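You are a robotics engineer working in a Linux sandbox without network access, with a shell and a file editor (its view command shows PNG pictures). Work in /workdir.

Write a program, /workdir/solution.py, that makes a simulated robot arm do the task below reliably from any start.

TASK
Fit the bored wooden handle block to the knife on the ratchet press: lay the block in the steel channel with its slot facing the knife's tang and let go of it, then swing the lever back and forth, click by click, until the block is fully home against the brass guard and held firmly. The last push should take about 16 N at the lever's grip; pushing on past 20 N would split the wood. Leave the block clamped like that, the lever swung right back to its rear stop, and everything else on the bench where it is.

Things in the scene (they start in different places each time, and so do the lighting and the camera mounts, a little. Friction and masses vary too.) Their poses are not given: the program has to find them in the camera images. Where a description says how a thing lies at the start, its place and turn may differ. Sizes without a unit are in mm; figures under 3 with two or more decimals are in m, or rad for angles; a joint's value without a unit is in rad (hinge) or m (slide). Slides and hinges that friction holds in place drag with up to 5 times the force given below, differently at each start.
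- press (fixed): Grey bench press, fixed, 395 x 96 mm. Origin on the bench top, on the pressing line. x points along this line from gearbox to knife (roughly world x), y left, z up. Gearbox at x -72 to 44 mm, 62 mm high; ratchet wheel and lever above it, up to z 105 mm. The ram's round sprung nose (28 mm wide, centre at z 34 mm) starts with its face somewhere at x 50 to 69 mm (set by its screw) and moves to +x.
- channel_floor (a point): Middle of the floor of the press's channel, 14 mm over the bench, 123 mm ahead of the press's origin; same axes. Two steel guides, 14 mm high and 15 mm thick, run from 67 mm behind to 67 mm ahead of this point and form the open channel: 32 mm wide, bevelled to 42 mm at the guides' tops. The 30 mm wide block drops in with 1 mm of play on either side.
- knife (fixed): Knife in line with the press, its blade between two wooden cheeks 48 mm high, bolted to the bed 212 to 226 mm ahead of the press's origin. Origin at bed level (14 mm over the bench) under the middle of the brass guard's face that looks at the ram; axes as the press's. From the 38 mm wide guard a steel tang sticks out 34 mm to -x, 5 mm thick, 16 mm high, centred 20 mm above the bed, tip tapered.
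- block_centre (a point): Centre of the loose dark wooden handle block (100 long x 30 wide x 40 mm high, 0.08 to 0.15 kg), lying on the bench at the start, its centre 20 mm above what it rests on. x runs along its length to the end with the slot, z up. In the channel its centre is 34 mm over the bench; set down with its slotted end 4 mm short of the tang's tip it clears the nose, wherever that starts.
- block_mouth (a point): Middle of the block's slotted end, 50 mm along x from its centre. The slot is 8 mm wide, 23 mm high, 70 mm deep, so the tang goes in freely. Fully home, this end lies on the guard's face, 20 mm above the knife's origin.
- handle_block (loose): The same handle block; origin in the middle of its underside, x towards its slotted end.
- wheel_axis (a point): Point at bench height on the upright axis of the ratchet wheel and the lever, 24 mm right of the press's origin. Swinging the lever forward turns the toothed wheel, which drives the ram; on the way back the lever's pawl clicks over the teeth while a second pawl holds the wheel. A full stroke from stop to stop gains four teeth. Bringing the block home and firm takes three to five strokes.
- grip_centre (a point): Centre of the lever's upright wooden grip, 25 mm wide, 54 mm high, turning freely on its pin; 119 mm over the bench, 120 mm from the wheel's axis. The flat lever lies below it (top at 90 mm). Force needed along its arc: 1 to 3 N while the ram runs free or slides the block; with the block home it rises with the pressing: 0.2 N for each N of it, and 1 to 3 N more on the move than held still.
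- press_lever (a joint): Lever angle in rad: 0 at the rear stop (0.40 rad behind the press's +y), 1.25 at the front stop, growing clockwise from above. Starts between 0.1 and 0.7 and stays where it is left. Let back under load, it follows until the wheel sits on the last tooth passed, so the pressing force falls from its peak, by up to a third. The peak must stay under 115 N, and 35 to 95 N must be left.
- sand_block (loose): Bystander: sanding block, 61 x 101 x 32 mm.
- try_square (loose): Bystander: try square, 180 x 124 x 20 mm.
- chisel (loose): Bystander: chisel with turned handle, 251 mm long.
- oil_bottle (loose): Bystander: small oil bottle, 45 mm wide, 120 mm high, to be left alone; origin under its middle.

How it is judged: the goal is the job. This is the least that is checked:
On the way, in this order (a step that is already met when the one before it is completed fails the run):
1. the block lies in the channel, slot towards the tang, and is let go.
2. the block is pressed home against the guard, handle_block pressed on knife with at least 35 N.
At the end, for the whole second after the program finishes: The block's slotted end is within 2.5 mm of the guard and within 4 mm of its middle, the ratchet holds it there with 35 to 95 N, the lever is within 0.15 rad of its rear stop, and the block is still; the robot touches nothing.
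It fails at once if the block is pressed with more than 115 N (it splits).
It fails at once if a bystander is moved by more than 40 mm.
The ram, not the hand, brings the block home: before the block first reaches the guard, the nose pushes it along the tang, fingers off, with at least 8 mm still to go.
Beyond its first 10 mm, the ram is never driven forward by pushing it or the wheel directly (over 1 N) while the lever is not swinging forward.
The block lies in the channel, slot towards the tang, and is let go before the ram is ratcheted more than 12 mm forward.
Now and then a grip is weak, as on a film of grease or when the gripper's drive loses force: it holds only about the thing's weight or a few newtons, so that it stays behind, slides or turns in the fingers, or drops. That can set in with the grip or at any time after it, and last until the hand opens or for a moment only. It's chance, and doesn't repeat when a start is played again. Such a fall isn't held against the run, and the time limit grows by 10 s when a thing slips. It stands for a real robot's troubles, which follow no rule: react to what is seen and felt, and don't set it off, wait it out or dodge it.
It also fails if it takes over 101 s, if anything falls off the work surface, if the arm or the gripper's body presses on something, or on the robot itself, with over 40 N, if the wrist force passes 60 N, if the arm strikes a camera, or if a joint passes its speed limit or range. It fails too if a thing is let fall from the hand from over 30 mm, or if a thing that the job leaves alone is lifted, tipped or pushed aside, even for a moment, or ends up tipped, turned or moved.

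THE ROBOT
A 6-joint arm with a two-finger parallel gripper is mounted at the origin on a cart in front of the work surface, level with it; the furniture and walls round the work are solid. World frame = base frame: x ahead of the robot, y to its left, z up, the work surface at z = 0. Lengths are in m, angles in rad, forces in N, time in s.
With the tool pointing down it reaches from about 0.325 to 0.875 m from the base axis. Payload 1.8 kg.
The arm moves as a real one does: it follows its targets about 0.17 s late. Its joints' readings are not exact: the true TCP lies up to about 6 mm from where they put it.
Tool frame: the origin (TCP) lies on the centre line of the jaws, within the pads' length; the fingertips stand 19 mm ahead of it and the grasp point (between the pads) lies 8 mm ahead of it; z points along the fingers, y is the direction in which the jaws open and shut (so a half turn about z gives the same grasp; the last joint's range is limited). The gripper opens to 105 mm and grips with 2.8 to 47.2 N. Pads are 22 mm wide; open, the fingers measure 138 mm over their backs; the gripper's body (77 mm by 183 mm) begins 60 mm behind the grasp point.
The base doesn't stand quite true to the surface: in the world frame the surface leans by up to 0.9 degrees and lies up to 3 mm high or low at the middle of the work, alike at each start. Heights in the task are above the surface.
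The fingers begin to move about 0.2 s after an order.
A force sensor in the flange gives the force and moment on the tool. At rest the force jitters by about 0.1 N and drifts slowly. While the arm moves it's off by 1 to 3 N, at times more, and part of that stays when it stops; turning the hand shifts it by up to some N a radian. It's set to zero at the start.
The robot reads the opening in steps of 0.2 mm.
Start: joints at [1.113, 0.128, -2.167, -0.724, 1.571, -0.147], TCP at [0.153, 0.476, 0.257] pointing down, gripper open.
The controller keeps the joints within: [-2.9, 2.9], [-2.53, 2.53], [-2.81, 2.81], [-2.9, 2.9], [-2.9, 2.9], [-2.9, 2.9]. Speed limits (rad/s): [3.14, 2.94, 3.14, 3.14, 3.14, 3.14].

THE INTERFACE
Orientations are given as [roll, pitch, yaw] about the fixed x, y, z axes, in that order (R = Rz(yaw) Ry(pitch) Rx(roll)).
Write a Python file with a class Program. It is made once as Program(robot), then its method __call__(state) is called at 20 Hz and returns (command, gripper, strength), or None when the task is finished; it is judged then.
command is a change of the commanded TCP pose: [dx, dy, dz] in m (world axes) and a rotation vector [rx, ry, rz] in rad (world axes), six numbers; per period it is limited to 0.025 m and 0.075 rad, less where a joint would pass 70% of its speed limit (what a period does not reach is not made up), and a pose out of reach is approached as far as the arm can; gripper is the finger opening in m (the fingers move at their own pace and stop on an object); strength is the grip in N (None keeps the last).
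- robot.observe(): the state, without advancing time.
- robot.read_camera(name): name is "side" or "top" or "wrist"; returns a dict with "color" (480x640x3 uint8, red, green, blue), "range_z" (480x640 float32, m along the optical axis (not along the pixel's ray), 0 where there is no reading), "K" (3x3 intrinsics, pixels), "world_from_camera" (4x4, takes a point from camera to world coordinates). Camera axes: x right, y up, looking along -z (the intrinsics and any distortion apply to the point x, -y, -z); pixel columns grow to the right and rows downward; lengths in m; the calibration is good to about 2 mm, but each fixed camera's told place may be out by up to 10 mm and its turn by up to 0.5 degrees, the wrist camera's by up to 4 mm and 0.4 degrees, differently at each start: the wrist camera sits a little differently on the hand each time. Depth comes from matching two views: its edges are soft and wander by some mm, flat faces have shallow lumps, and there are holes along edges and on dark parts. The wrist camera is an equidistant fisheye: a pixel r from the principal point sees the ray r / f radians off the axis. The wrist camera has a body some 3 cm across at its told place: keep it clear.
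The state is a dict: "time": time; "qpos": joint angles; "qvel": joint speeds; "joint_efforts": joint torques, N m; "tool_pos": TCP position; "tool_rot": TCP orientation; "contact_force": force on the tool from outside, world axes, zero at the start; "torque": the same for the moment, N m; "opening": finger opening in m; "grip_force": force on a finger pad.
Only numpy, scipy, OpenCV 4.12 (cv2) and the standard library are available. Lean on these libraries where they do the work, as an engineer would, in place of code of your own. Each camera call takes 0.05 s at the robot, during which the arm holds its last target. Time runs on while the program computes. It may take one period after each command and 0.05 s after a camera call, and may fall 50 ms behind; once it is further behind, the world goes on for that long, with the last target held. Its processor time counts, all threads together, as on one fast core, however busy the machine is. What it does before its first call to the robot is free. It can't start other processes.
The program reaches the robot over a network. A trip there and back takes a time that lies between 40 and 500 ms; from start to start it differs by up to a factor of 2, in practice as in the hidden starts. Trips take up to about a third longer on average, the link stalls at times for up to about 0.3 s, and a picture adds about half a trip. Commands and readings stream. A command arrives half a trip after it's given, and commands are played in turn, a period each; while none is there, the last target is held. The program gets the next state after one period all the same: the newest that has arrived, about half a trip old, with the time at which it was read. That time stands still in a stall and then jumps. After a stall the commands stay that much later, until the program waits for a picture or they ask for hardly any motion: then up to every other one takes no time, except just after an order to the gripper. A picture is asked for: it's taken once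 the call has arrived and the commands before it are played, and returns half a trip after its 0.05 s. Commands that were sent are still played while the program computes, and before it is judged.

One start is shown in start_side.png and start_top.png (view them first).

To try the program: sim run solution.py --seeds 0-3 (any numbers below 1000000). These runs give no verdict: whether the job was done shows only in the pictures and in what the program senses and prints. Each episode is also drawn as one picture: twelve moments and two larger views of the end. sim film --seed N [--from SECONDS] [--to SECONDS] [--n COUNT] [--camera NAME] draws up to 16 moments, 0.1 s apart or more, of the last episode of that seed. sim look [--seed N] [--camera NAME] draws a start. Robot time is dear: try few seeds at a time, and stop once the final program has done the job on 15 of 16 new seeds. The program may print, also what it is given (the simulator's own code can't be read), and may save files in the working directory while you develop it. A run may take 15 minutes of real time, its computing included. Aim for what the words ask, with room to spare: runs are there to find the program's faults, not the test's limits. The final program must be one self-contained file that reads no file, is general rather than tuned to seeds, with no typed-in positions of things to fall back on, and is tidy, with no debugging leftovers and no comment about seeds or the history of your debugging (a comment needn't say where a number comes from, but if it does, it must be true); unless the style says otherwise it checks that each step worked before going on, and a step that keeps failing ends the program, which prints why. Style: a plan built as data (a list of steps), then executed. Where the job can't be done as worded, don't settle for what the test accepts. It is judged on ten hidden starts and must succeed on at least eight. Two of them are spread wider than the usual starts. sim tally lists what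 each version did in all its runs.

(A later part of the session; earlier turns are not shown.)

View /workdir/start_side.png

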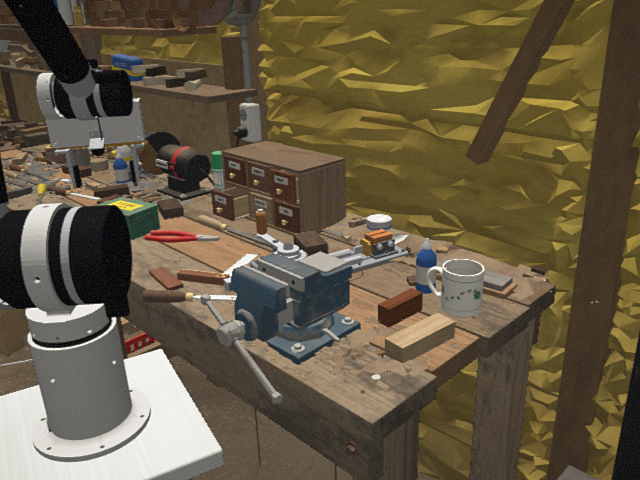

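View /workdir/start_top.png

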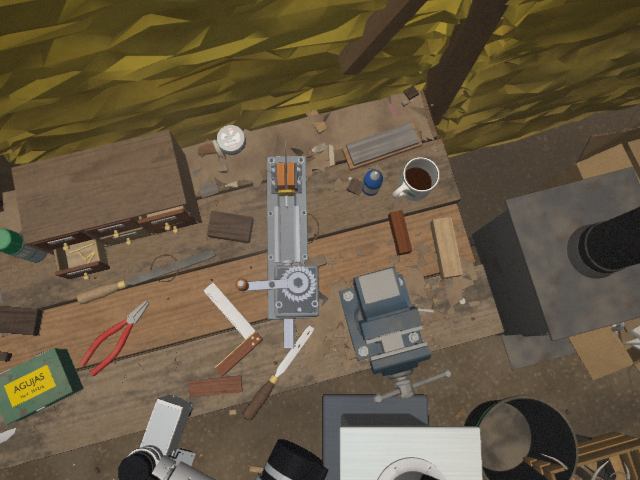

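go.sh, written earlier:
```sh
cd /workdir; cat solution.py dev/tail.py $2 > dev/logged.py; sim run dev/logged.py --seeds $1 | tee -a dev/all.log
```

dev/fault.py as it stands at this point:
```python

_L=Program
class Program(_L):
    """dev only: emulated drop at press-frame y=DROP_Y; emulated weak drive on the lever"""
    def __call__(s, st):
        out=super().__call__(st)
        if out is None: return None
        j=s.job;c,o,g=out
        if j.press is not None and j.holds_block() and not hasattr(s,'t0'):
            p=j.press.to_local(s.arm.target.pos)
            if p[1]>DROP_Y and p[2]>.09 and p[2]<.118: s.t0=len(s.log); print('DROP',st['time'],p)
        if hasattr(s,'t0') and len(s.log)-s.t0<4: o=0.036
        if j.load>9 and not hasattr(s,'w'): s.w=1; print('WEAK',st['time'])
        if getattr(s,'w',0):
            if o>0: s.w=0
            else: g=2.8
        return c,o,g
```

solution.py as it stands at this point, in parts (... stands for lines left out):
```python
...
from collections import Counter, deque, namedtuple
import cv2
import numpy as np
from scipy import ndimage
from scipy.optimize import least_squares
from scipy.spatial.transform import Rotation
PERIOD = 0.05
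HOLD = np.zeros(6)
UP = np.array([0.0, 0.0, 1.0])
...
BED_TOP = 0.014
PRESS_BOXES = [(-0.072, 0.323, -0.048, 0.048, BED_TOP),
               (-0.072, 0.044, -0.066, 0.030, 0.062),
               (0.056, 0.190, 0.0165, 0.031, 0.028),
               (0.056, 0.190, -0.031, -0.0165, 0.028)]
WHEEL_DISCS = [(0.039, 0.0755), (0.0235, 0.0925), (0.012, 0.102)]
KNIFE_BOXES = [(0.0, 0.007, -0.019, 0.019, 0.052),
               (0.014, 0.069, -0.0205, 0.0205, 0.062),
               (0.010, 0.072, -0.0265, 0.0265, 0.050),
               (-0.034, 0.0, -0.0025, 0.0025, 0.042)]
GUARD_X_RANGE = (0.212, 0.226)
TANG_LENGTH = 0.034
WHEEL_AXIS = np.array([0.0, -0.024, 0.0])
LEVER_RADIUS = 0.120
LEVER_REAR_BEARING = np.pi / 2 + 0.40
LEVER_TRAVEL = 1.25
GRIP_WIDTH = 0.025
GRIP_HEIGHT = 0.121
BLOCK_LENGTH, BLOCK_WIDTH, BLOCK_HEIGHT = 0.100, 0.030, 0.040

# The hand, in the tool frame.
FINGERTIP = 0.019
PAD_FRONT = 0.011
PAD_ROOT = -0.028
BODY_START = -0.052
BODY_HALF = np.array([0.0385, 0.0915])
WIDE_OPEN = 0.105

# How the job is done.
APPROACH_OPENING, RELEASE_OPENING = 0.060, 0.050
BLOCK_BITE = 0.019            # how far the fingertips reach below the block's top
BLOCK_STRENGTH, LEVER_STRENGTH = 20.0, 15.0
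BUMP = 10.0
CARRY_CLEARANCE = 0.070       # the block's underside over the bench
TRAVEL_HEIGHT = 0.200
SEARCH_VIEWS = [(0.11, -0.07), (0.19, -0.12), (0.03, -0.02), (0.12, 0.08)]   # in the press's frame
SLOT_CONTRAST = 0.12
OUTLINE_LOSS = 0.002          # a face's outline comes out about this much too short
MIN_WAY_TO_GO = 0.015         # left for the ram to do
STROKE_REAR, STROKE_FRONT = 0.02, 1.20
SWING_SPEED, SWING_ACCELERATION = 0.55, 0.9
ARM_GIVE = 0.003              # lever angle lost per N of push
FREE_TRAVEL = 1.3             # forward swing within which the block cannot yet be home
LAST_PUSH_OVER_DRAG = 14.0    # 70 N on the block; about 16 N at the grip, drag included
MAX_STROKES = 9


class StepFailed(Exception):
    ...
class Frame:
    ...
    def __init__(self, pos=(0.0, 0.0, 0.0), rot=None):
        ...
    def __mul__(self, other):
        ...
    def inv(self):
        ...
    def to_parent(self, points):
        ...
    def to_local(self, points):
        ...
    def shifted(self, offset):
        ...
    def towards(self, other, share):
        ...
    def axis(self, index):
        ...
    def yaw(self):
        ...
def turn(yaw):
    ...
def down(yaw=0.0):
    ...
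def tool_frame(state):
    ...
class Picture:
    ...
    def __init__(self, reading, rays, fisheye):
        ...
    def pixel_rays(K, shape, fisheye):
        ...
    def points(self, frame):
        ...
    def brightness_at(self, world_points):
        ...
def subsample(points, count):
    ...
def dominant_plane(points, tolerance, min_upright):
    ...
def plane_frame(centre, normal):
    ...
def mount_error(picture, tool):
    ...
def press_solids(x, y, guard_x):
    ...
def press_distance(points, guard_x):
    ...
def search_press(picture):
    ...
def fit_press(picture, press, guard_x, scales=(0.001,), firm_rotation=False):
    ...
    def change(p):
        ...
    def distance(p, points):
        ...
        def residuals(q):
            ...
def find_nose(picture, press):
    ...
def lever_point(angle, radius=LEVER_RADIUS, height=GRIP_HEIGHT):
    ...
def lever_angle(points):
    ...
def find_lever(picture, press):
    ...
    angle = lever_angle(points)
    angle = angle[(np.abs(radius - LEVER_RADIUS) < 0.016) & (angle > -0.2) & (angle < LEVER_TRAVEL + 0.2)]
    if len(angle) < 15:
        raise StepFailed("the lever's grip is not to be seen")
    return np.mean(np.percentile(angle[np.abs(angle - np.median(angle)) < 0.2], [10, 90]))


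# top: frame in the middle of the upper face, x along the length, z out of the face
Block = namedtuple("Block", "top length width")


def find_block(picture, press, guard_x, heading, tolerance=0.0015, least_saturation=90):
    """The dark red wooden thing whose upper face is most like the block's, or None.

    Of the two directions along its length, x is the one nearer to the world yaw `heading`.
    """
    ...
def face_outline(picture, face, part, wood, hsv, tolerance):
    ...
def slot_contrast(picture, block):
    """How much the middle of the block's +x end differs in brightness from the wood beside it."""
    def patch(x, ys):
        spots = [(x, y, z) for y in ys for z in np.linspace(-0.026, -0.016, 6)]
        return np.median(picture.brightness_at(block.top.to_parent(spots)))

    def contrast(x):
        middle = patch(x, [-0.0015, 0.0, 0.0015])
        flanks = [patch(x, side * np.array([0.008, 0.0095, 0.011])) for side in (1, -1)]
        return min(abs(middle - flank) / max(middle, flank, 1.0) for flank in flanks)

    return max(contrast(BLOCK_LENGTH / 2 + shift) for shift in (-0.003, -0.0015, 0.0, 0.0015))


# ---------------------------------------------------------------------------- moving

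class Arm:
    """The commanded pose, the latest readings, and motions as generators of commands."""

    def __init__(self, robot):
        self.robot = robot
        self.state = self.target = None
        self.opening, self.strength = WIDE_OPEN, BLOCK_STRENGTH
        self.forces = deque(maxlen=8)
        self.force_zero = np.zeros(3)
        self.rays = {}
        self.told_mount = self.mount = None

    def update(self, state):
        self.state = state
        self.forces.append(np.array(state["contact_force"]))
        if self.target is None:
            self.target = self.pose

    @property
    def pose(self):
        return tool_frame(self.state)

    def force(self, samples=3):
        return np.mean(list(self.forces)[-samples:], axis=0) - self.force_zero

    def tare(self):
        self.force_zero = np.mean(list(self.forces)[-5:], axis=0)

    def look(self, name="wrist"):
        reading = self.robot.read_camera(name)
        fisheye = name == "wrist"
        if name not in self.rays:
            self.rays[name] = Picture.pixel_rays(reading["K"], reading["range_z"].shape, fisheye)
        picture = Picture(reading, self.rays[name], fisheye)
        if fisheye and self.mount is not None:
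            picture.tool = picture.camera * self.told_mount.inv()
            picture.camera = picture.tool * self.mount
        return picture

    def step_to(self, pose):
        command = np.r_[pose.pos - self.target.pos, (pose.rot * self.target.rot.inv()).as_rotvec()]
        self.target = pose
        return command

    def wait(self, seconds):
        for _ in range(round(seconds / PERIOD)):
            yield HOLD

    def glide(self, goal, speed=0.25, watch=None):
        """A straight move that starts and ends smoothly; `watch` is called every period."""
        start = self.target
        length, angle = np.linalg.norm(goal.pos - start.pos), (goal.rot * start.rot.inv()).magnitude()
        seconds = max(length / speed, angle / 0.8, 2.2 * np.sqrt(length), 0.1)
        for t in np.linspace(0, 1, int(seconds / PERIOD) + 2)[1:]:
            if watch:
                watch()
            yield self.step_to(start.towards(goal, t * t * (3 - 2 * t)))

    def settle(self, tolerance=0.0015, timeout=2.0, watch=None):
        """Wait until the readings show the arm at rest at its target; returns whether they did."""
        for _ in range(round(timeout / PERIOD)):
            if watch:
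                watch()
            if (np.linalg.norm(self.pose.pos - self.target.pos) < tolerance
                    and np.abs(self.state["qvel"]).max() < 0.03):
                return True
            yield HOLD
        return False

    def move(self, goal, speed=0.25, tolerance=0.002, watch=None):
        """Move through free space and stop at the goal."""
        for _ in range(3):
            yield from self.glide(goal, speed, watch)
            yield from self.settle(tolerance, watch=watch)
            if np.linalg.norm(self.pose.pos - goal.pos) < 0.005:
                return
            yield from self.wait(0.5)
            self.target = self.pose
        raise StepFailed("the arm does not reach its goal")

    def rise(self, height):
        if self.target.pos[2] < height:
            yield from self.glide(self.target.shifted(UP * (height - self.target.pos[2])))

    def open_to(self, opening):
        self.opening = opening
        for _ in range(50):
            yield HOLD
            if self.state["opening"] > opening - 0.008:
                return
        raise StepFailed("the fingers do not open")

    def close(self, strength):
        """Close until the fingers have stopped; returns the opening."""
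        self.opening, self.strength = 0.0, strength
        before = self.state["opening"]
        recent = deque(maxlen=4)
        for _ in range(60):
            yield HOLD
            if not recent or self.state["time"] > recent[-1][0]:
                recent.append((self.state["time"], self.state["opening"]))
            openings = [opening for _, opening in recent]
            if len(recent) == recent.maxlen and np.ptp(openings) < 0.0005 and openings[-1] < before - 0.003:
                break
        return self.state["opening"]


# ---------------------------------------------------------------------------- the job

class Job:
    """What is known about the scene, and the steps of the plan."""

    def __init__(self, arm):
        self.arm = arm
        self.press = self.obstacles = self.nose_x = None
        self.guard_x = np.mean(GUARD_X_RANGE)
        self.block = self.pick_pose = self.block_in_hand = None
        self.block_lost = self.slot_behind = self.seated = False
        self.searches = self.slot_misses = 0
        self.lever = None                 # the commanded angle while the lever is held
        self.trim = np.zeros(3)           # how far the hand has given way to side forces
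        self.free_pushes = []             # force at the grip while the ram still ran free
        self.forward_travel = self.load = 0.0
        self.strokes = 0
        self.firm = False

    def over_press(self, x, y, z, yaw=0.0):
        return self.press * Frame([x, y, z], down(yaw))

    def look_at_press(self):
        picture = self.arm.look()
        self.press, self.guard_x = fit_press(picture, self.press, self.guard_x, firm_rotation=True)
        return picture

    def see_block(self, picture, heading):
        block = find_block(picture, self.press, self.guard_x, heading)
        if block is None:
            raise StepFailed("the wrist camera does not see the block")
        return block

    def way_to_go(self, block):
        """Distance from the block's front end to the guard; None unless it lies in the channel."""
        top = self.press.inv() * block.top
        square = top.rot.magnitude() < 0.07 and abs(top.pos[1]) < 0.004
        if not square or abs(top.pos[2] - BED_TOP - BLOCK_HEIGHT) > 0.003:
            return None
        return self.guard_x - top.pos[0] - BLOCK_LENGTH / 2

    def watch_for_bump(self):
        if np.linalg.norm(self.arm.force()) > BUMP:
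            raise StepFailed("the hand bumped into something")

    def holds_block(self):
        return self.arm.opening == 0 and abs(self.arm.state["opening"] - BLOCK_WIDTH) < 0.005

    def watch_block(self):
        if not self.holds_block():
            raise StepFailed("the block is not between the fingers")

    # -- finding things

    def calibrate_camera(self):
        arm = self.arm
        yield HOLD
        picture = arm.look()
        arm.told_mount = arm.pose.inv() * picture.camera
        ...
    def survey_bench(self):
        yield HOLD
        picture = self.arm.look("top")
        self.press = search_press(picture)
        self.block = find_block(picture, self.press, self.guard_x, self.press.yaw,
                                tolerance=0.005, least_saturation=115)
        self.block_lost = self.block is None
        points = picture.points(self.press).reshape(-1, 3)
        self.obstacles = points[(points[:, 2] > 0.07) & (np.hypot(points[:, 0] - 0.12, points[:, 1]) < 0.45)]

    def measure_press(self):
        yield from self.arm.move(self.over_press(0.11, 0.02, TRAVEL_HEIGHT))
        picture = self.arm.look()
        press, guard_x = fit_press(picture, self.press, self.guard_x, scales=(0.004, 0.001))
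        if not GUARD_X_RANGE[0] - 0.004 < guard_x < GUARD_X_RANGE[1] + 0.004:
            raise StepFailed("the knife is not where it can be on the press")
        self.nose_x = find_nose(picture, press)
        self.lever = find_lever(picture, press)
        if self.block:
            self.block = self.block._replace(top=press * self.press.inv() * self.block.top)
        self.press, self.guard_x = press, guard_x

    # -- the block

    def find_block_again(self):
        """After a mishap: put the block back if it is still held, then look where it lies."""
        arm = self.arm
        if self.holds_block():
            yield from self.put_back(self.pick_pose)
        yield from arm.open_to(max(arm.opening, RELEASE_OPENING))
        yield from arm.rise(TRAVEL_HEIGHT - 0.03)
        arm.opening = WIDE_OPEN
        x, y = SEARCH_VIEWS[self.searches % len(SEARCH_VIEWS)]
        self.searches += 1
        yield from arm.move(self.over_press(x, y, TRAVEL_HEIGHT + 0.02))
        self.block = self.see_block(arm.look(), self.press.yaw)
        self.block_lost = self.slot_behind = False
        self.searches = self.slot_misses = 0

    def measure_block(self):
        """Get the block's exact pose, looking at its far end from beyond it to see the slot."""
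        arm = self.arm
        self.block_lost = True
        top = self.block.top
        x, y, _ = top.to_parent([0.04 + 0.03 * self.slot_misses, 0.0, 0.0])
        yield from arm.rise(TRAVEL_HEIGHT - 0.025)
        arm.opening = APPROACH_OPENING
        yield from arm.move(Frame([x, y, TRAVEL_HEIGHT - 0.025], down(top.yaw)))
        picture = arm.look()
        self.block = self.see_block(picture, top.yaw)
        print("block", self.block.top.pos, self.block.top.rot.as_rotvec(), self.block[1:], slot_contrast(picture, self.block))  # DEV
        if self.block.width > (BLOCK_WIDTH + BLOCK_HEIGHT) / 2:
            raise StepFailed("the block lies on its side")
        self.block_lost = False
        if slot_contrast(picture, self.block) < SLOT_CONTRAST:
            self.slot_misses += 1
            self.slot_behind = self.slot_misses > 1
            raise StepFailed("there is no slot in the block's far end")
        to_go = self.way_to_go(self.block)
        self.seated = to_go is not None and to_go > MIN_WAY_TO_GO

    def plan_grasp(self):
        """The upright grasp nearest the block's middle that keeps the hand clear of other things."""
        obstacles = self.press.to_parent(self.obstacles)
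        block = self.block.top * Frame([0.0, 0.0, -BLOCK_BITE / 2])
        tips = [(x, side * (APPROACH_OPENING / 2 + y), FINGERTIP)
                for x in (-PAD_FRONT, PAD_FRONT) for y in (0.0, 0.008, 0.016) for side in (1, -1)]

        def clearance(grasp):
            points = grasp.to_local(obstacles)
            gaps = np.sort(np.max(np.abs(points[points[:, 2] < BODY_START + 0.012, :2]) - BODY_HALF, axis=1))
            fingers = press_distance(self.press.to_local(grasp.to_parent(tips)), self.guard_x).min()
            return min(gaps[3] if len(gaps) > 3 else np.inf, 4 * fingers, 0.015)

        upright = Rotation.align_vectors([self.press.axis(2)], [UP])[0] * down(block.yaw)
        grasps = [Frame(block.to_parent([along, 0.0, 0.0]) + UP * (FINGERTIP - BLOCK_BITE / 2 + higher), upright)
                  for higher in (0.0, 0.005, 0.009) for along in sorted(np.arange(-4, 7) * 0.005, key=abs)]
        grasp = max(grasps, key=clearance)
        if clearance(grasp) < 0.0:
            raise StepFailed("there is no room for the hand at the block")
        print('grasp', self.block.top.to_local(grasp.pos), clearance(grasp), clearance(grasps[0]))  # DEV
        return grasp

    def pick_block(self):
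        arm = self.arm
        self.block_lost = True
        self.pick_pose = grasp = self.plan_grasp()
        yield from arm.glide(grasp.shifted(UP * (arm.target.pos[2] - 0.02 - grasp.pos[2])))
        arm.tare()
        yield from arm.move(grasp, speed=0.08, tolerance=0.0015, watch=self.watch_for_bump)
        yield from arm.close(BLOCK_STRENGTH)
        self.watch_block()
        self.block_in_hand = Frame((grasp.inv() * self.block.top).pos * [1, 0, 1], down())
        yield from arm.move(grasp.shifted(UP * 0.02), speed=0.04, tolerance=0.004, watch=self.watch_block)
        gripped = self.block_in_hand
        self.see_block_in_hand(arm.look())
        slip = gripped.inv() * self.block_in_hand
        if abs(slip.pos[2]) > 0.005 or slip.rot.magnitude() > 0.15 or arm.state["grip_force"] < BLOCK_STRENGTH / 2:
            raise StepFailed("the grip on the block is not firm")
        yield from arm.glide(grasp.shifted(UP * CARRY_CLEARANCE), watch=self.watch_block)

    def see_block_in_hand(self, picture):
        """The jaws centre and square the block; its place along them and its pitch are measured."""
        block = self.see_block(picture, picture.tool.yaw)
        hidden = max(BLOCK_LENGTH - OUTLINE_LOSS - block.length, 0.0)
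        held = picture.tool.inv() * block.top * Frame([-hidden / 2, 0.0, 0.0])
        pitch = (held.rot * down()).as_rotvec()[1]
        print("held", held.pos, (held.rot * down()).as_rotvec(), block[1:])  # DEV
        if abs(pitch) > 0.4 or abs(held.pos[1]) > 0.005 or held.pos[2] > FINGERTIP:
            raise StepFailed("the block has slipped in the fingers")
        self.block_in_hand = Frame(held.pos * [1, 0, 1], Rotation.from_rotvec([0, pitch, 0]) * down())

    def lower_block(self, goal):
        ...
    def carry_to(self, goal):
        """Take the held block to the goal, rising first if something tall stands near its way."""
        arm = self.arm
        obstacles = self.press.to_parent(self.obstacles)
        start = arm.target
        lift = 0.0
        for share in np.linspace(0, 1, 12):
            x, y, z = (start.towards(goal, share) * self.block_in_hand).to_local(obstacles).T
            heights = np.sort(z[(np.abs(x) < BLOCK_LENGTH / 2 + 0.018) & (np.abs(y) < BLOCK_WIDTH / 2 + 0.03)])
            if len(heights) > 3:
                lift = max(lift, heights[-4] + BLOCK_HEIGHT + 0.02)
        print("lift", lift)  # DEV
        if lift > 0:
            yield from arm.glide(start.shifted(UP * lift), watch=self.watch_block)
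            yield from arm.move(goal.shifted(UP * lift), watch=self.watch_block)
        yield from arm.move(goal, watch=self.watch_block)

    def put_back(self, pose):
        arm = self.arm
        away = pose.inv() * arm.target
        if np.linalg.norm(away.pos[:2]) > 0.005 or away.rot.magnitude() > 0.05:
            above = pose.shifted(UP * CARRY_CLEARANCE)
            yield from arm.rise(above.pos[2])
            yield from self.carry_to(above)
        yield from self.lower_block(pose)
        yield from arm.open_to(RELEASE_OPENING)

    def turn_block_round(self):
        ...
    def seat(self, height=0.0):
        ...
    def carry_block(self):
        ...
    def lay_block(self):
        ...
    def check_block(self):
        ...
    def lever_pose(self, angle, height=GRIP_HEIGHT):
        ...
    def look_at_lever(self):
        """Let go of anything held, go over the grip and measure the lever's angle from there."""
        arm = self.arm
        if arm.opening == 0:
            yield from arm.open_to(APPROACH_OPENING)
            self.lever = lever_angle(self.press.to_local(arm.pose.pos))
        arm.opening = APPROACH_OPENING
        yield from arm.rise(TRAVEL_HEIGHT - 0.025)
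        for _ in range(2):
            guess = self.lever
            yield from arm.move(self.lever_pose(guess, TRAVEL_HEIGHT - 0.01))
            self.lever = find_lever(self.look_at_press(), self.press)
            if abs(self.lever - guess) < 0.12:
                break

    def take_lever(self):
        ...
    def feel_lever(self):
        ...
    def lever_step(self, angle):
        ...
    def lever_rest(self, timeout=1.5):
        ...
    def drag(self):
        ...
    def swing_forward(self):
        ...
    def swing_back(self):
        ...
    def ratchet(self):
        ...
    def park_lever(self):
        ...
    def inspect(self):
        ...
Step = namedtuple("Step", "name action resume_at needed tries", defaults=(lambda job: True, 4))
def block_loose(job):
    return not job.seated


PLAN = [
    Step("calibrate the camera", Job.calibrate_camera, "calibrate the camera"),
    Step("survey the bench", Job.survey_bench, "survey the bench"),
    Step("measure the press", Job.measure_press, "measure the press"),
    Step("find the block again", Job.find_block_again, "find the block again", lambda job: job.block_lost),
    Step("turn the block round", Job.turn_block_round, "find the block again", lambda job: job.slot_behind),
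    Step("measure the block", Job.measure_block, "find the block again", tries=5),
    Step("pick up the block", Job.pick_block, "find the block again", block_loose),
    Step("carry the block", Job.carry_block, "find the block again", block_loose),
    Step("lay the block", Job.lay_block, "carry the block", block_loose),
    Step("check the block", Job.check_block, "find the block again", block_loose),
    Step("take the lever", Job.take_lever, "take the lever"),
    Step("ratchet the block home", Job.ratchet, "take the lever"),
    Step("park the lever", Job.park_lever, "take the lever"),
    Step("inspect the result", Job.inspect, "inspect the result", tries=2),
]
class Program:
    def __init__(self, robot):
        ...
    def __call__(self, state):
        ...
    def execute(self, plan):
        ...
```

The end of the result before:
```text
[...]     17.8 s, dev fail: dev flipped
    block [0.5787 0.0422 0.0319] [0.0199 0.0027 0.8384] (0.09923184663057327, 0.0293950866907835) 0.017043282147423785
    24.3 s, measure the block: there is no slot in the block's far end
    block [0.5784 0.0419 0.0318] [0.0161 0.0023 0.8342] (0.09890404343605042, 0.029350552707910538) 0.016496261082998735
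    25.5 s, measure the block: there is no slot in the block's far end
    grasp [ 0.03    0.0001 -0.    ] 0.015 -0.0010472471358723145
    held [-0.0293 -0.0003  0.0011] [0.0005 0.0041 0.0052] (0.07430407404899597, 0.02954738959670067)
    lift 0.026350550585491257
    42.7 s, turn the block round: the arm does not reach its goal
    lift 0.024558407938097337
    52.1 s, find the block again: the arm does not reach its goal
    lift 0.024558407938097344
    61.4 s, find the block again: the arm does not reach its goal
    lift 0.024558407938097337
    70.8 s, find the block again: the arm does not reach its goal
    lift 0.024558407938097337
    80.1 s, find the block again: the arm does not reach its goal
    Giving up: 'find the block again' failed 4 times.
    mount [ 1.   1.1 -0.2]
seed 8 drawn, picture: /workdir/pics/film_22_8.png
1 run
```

```bash
cd /workdir/dev; python3 pl.py 687782698 5 21; cd ..; sim film --seed 6 --from 16.6 --to 18.9 --n 12 --camera wrist; sim film --seed 7 --from 12 --to 20 --n 8 --camera wrist
```

View /workdir/dev/m.png

```text
picture: /workdir/pics/part_0_6.png
picture: /workdir/pics/part_1_7.png
```

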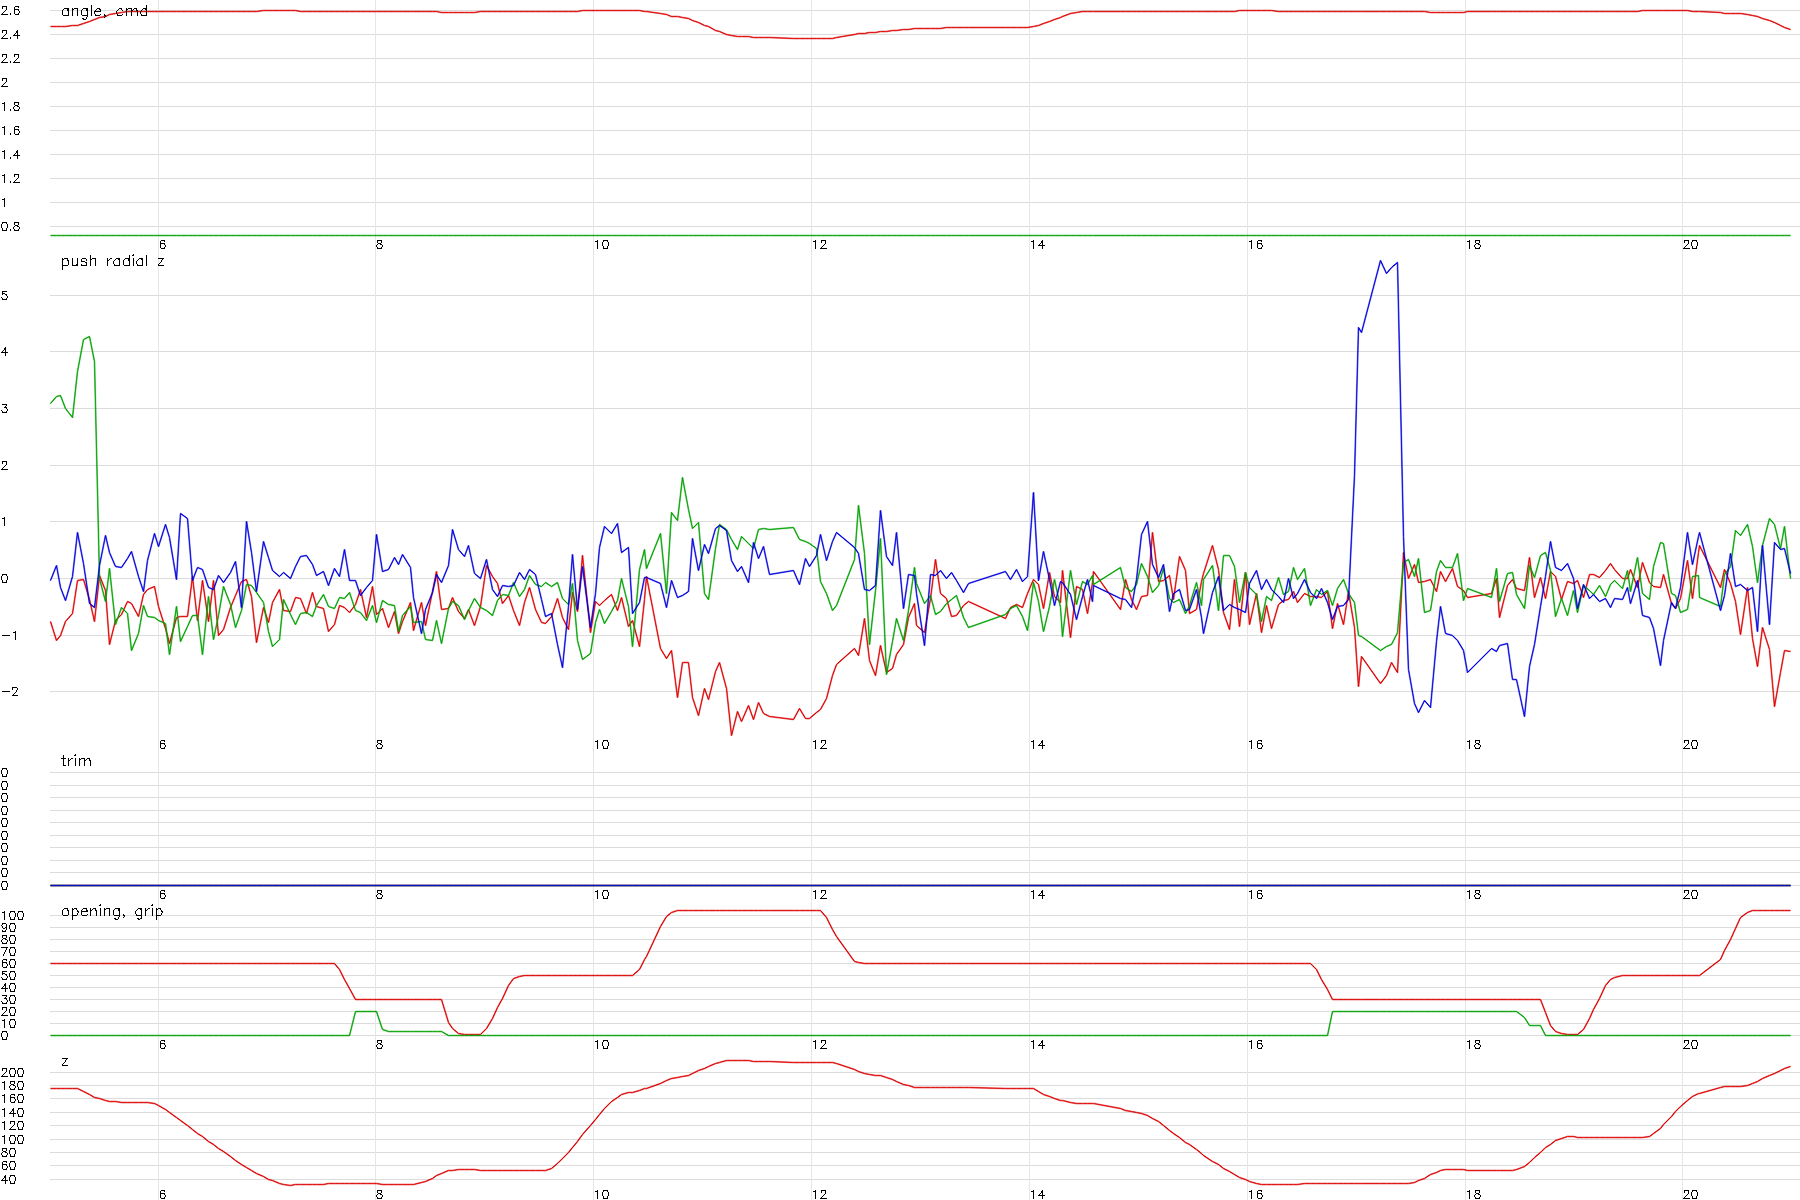

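```bash
cd /workdir; cp solution.py dev/v3.py; cat > dev/edit4.py <<'E'
s=open('/workdir/solution.py').read()
def rep(a,b):
    global s
    assert s.count(a)==1,(s.count(a),a)
    s=s.replace(a,b)
def between(a,b,new):
    global s
    i=s.index(a);j=s.index(b,i);s=s[:i]+new+s[j:]
rep('''BODY_START = -0.052
BODY_HALF = np.array([0.0385, 0.0915])
''','''FINGER_THICKNESS = 0.0165
HAND_BOXES = [((-0.0385, -0.0915, -0.130), (0.0385, 0.0915, -0.052)),     # gripper's body
              ((-0.055, -0.055, -0.300), (0.055, 0.055, -0.130)),         # wrist
              ((0.0, 0.0, -0.160), (0.105, 0.042, -0.115))]               # camera
''')
rep('''# top: frame in the middle of the upper face, x along the length, z out of the face
Block = namedtuple("Block", "top length width")
''','''class Block(namedtuple("Block", "top length width")):
    """`top` lies in the middle of the upper face, x along its length; the face's size is as seen."""

    @property
    def on_side(self):
        return self.width > (BLOCK_WIDTH + BLOCK_HEIGHT) / 2
''')
rep('''        self.block = self.pick_pose = self.block_in_hand = None
''','''        self.block = self.first_place = None
        self.pick_pose = self.block_in_hand = self.held_width = None
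''')
rep('''        return self.arm.opening == 0 and abs(self.arm.state["opening"] - BLOCK_WIDTH) < 0.005
''','''        return self.arm.opening == 0 and abs(self.arm.state["opening"] - self.held_width) < 0.005
''')
rep('''    # -- finding things
''','''    def room(self, pose, opening):
        """Free space round the hand at a pose, up to AMPLE_ROOM; negative if it would touch something."""
        def gap(points, low, high):
            gaps = np.max(np.maximum(np.subtract(low, points), np.subtract(points, high)), axis=1)
            return np.partition(gaps, 2)[2]

        local = self.press.inv() * pose
        points = local.to_local(self.obstacles)
        span = opening / 2 + FINGER_THICKNESS
        tips = [(x, side * y, FINGERTIP) for x in (-PAD_FRONT, PAD_FRONT)
                for y in np.linspace(opening / 2, span, 3) for side in (1, -1)]
        return min(AMPLE_ROOM,
                   *(gap(points, *box) for box in HAND_BOXES),
                   gap(points[self.obstacles[:, 2] > TALL], (-PAD_FRONT, -span, -0.06), (PAD_FRONT, span, FINGERTIP)),
                   4 * press_distance(local.to_parent(tips), self.guard_x).min())

    # -- finding things
''')
between("        points = picture.points(self.press).reshape(-1, 3)\n        self.obstacles","    def measure_press",'''        points = picture.points(self.press)[::2, ::2]
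        keep = points[..., 2] > 0.02
        keep[::4, ::4] = True
        keep &= (np.hypot(points[..., 0] - 0.14, points[..., 1] + 0.08) < 0.36) & (points[..., 2] > -0.01)
        self.obstacles = points[keep] * [1.0, 1.0, 1.07]     # blurred depth flattens narrow tops

''')
between("    def find_block_again","    def see_block_in_hand",'''    def find_block_again(self):
        """After a mishap: put the block back if it is still held, then look where it lies."""
        arm = self.arm
        if self.holds_block():
            yield from self.put_down(self.pick_pose)
        yield from arm.open_to(max(arm.opening, RELEASE_OPENING))
        yield from arm.back_off()
        arm.opening = WIDE_OPEN
        x, y = SEARCH_VIEWS[self.searches % len(SEARCH_VIEWS)]
        self.searches += 1
        yield from arm.move(self.over_press(x, y, TRAVEL_HEIGHT + 0.02))
        self.block = self.see_block(arm.look(), self.press.yaw)
        self.block_lost = self.slot_behind = False
        self.searches = self.slot_misses = 0

    def measure_block(self):
        """Get the block's exact pose, looking at its far end from beyond it to see the slot."""
        arm = self.arm
        self.block_lost = True
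        top = self.block.top
        x, y, _ = top.to_parent([0.04 + 0.03 * self.slot_misses, 0.0, 0.0])
        arm.opening = APPROACH_OPENING
        yield from arm.move(Frame([x, y, LOOK_HEIGHT], down(top.yaw)))
        picture = arm.look()
        self.block = self.see_block(picture, top.yaw)
        self.first_place = self.first_place or self.block.top
        print("block", (self.press.inv() * self.block.top).pos, self.block.top.rot.as_rotvec(), self.block[1:], slot_contrast(picture, self.block))  # DEV
        self.block_lost = False
        if self.block.on_side:
            raise StepFailed("the block lies on its side")
        if slot_contrast(picture, self.block) < SLOT_CONTRAST:
            self.slot_misses += 1
            self.slot_behind = self.slot_misses > 1
            raise StepFailed("there is no slot in the block's far end")
        to_go = self.way_to_go(self.block)
        self.seated = to_go is not None and to_go > MIN_WAY_TO_GO

    def plan_grasp(self):
        """The grasp across the block, nearest its middle, that leaves the hand the most room."""
        top = self.block.top
        if top.axis(2) @ self.press.axis(2) > np.cos(0.06):
            top = Frame(top.pos, self.press.rot * turn(top.yaw - self.press.yaw))
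        spare = (APPROACH_OPENING - BLOCK_WIDTH, RELEASE_OPENING - BLOCK_WIDTH)
        grasps = [(top * Frame([along, 0.0, FINGERTIP - bite], down()), self.block.width + extra)
                  for bite in BLOCK_BITES for extra in spare for along in sorted(np.arange(-4, 7) * 0.005, key=abs)]
        return best_option(grasps, lambda option: self.room(*option), "there is no room for the hand at the block")

    def close_on_block(self, grasp, width):
        arm = self.arm
        arm.tare()
        yield from arm.move(grasp, speed=0.08, tolerance=0.0015, watch=self.watch_for_bump)
        self.pick_pose, self.held_width = grasp, width
        self.block_in_hand = grasp.inv() * self.block.top
        yield from arm.close(BLOCK_STRENGTH)
        self.watch_block()

    def pick_block(self):
        arm = self.arm
        self.block_lost = True
        grasp, arm.opening = self.plan_grasp()
        print('grasp', self.block.top.to_local(grasp.pos), arm.opening, self.room(grasp, arm.opening))  # DEV
        yield from arm.glide(grasp * Frame([0.0, 0.0, -0.11]))
        yield from arm.settle(tolerance=0.01)
        yield from self.close_on_block(grasp, BLOCK_HEIGHT if self.block.on_side else BLOCK_WIDTH)
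        yield from arm.move(grasp.shifted(UP * 0.02), speed=0.04, tolerance=0.004, watch=self.watch_block)
        gripped = self.block_in_hand
        self.see_block_in_hand(arm.look())
        slip = gripped.inv() * self.block_in_hand
        if abs(slip.pos[2]) > 0.005 or slip.rot.magnitude() > 0.15 or arm.state["grip_force"] < BLOCK_STRENGTH / 2:
            raise StepFailed("the grip on the block is not firm")
        yield from arm.glide(grasp.shifted(UP * CARRY_CLEARANCE), watch=self.watch_block)

''')
rep("        obstacles = self.press.to_parent(self.obstacles)\n        start","        obstacles = self.press.to_parent(self.obstacles[self.obstacles[:, 2] > TALL])\n        start")
between("    def put_back","    def seat(",'''    def put_down(self, pose):
        """Set the held block down with the hand at the pose, let go and back off."""
        arm = self.arm
        away = arm.target.pos - pose.pos
        if np.linalg.norm(away[:2]) > 0.005 or (pose.rot.inv() * arm.target.rot).magnitude() > 0.05:
            yield from arm.rise(pose.pos[2] + CARRY_CLEARANCE - 0.02)
            yield from self.carry_to(pose.shifted(UP * (arm.target.pos[2] - pose.pos[2])))
            yield from arm.glide(pose.shifted(UP * 0.02), speed=0.08, watch=self.watch_block)
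        yield from self.lower_block(pose)
        self.block = self.block._replace(top=pose * self.block_in_hand)
        yield from arm.open_to(min(self.held_width + 0.02, WIDE_OPEN))
        yield from arm.back_off()

    def toppled_onto_press(self):
        return self.block.on_side and self.press.to_local(self.block.top.pos)[2] > BLOCK_WIDTH + 0.004

    def take_block_off_press(self):
        yield from self.pick_block()
        place = self.first_place.shifted(UP * (BLOCK_WIDTH - BLOCK_HEIGHT))
        yield from self.put_down(place * self.block_in_hand.inv())
        self.block_lost = False

    def roll_block_upright(self):
        """Take a toppled block by its ends with the hand leaning one way; set it down leaning the other."""
        arm = self.arm
        self.block_lost = True
        arm.opening = WIDE_OPEN

        def poses(side, lean, roll, shift):
            centre = self.block.top * Frame([0.0, 0.0, 0.004 - BLOCK_WIDTH / 2], down(side * np.pi / 2))
            grasp = centre * Frame(rot=Rotation.from_euler("y", lean)) * Frame([0.0, 0.0, -GRASP_POINT])
            rest = centre.shifted(self.press.rot.apply([*shift, 0.005]))
            return grasp, rest * Frame(rot=Rotation.from_euler("y", lean + roll)) * Frame([0.0, 0.0, -GRASP_POINT])

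        def room(option):
            grasp, release = poses(*option)
            place = (self.press.inv() * release * grasp.inv() * self.block.top).to_local(self.obstacles)
            raised = self.obstacles[np.all(np.abs(place) < [0.06, 0.04, 0.04], axis=1), 2] > 0.012
            if self.press.to_local(release.pos)[1] > -0.08 or raised.sum() > 8 and any(option[3]):
                return -1.0
            return min(self.room(grasp, WIDE_OPEN), self.room(release, WIDE_OPEN))

        shifts = [(x, y) for y in (0.0, -0.04, -0.08, -0.12) for x in (0.0, -0.025, 0.025)]
        options = [(side, -sign * lean, sign * 1.35, shift)
                   for shift in shifts for lean in (0.68, 0.5, 0.85) for sign in (1, -1) for side in (1, -1)]
        option = best_option(options, room, "there is no room to roll the block upright")
        print("roll", option, room(option))  # DEV
        hover = poses(*option)[0] * Frame([0.0, 0.0, -0.06])
        yield from arm.glide(hover.shifted(UP * (LOOK_HEIGHT - hover.pos[2])))
        yield from arm.move(hover, speed=0.15, tolerance=0.001)
        self.block = self.see_block(arm.look(), self.block.top.yaw)
        grasp, release = poses(*option)
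        print("roll2", (hover.inv() * grasp).pos, self.block[1:])  # DEV
        yield from self.close_on_block(grasp, BLOCK_LENGTH)
        yield from self.put_down(release)
        self.block_lost = True
        raise StepFailed("dev")

    def turn_block_round(self):
        """The wrist cannot make half a turn: turn the block far enough to take it anew, slot ahead."""
        top = self.block.top
        yield from self.pick_block()
        places = [top * Frame(rot=turn(sign * yaw - top.yaw)) for yaw in (2.4, 2.1, 1.8) for sign in (1, -1)]
        poses = [place * self.block_in_hand.inv() for place in places
                 if np.cos(place.yaw) < 0 and abs(place.yaw - top.yaw) < 3.0]
        yield from self.put_down(best_option(poses, lambda pose: self.room(pose, RELEASE_OPENING),
                                             "there is no room to turn the block"))
        self.block = self.block._replace(top=self.block.top * Frame(rot=turn(np.pi)))
        self.block_lost = self.slot_behind = False
        self.slot_misses = 0

''')
rep('''        self.block_lost = True
        raise StepFailed("dev")
''','''        self.block = Block(Frame(self.block.top.to_parent([0.0, 0.0, -BLOCK_WIDTH / 2]) + UP * BLOCK_HEIGHT / 2,
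                                 turn(self.block.top.yaw)), BLOCK_LENGTH, BLOCK_WIDTH)
        self.block_lost = False
''')
rep('''class Job:''','''def best_option(options, room, complaint):
    """The first option with ample room, or else the one with the most."""
    best, most = None, 0.0
    for option in options:
        space = room(option)
        if space > most:
            best, most = option, space
        if most >= AMPLE_ROOM:
            break
    if best is None:
        raise StepFailed(complaint)
    return best


class Job:''')
rep('''    def open_to(self''','''    def back_off(self):
        """Draw the fingers clear along their own length, then go up."""
        if self.target.pos[2] < LOOK_HEIGHT - 0.04:
            yield from self.glide(self.target * Frame([0.0, 0.0, -0.04]))
        yield from self.rise(LOOK_HEIGHT)

    def open_to(self''')
rep("FINGERTIP = 0.019\n","FINGERTIP = 0.019\nGRASP_POINT = 0.008\n")
rep("BLOCK_BITE = 0.019            # how far the fingertips reach below the block's top","BLOCK_BITES = (0.019, 0.014, 0.010)    # how far the fingertips reach below the block's top")
rep("TRAVEL_HEIGHT = 0.200\n","LOOK_HEIGHT, TRAVEL_HEIGHT = 0.175, 0.200\nAMPLE_ROOM = 0.015\nTALL = 0.075                  # higher things are in the way of the fingers and the carried block\n")
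rep("arm.rise(TRAVEL_HEIGHT - 0.025)","arm.rise(LOOK_HEIGHT)")
rep('''    Step("turn the block round"''','''    Step("take the block off the press", Job.take_block_off_press, "find the block again", Job.toppled_onto_press),
    Step("roll the block upright", Job.roll_block_upright, "find the block again", lambda job: job.block.on_side),
    Step("turn the block round"''')
rep('''        self.block_lost = self.block is None
''','''        self.block_lost = self.block is None
        if self.block:
            self.block = self.block._replace(width=BLOCK_WIDTH)     # too coarse to tell from here
''')
rep("SWING_SPEED, SWING_ACCELERATION = 0.55, 0.9","SWING_SPEED, SWING_ACCELERATION = 0.6, 1.2")
open('/workdir/solution.py','w').write(s)
E
python3 dev/edit4.py
sed -i 's/if j.load>9 and/if 0 and j.load>9 and/' dev/fault.py
for p in "7 -0.075" "6 -0.03" "7 -0.001"; do set -- $p; (cat dev/fault.py; echo "DROP_Y=$2") > dev/f.py; bash dev/go.sh $1 dev/f.py | grep -v "stroke [123]"; done
```

```text
seed 7: stopped at 20.15 s: the arm or the gripper's body pressed on something with over 40 N (arm forearm on bench_vise_c3) (20.15 s, 0.59 s of it while the program computed)
  peaks (forces smoothed over 0.04 s; joint_speed as a share of its limit): {'wrist_N': 4.08, 'joint_speed': 0.43}
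  printed:
    ID 19875073
    block [ 0.1916 -0.2279  0.0394] [0.0065 0.0069 0.6198] (0.09932351112365723, 0.029959043487906456) 0.5629635534990958
    grasp [ 0.    -0.     0.005] 0.059959043487906455 0.015
    held [ 0.0011 -0.      0.0049] [-0.0069  0.0068  0.002 ] (0.09949279576539993, 0.030048593878746033)
    lift 0.0
    DROP 10.4583 [ 0.1476 -0.0684  0.1147]
    10.9 s, carry the block: the block is not between the fingers
    roll (1, -0.5, 1.35, (-0.025, 0.0)) 0.011313929255240648
    roll2 [-0.0003 -0.0005  0.0595] (0.09994660317897797, 0.03909517824649811)
seed 7 drawn, picture: /workdir/pics/film_23_7.png
1 run
seed 6: ran (17.57 s, 0.77 s of it while the program computed)
  peaks (forces smoothed over 0.04 s; joint_speed as a share of its limit): {'wrist_N': 1.68, 'joint_speed': 0.39}
  printed:
    ID 40055118
    block [ 0.2157 -0.1787  0.0406] [0.0148 0.0132 0.4472] (0.09922506660223007, 0.030072856694459915) 0.4979867784674804
    grasp [ 0.    -0.     0.009] 0.060072856694459914 0.015
    held [ 0.0015 -0.0005  0.0089] [-0.0014  0.0041  0.0065] (0.09962878376245499, 0.029927652329206467)
    lift 0.0
    held [ 0.0014 -0.0004  0.0089] [-0.003   0.0045  0.0065] (0.09981533139944077, 0.029535669833421707)
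    DROP 11.0917 [0.125  0.0002 0.1172]
    11.7 s, lay the block: the block is not between the fingers
    lift 0.0
    11.7 s, carry the block: the block is not between the fingers
    14.3 s, take the block off the press: there is no room for the hand at the block
    14.8 s, take the block off the press: there is no room for the hand at the block
    15.4 s, take the block off the press: there is no room for the hand at the block
    15.9 s, take the block off the press: there is no room for the hand at the block
    Giving up: 'take the block off the press' failed 4 times.
    mount [ 0.3 -1.8  1.6]
seed 6 drawn, picture: /workdir/pics/film_24_6.png
1 run
seed 7: ran (30.92 s, 0.62 s of it while the program computed)
  peaks (forces smoothed over 0.04 s; joint_speed as a share of its limit): {'wrist_N': 20.14, 'joint_speed': 0.5}
  printed:
    ID 67026206
    block [ 0.1916 -0.2279  0.0394] [0.0065 0.0069 0.6198] (0.09932351112365723, 0.029959043487906456) 0.5629635534990958
    grasp [ 0.    -0.     0.005] 0.059959043487906455 0.015
    held [ 0.0009 -0.      0.0052] [-0.0029  0.0074  0.0024] (0.09986773878335953, 0.030058789998292923)
    lift 0.0
    DROP 10.9417 [ 0.1296 -0.      0.1152]
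    11.4 s, carry the block: the block is not between the fingers
    grasp [0.03  0.    0.009] 0.059219830185174946 0.0014019769353770667
    held [-0.0289  0.0002  0.01  ] [-0.0029 -0.0086 -0.0087] (0.08196959644556046, 0.03968359902501106)
    lift 0.0
    26.1 s, roll the block upright: there is no room to roll the block upright
    28.3 s, roll the block upright: there is no room to roll the block upright
    28.8 s, roll the block upright: there is no room to roll the block upright
    29.3 s, roll the block upright: there is no room to roll the block upright
    Giving up: 'roll the block upright' failed 4 times.
    mount [ 0.5  0.9 -0.4]
seed 7 drawn, picture: /workdir/pics/film_25_7.png
1 run
```

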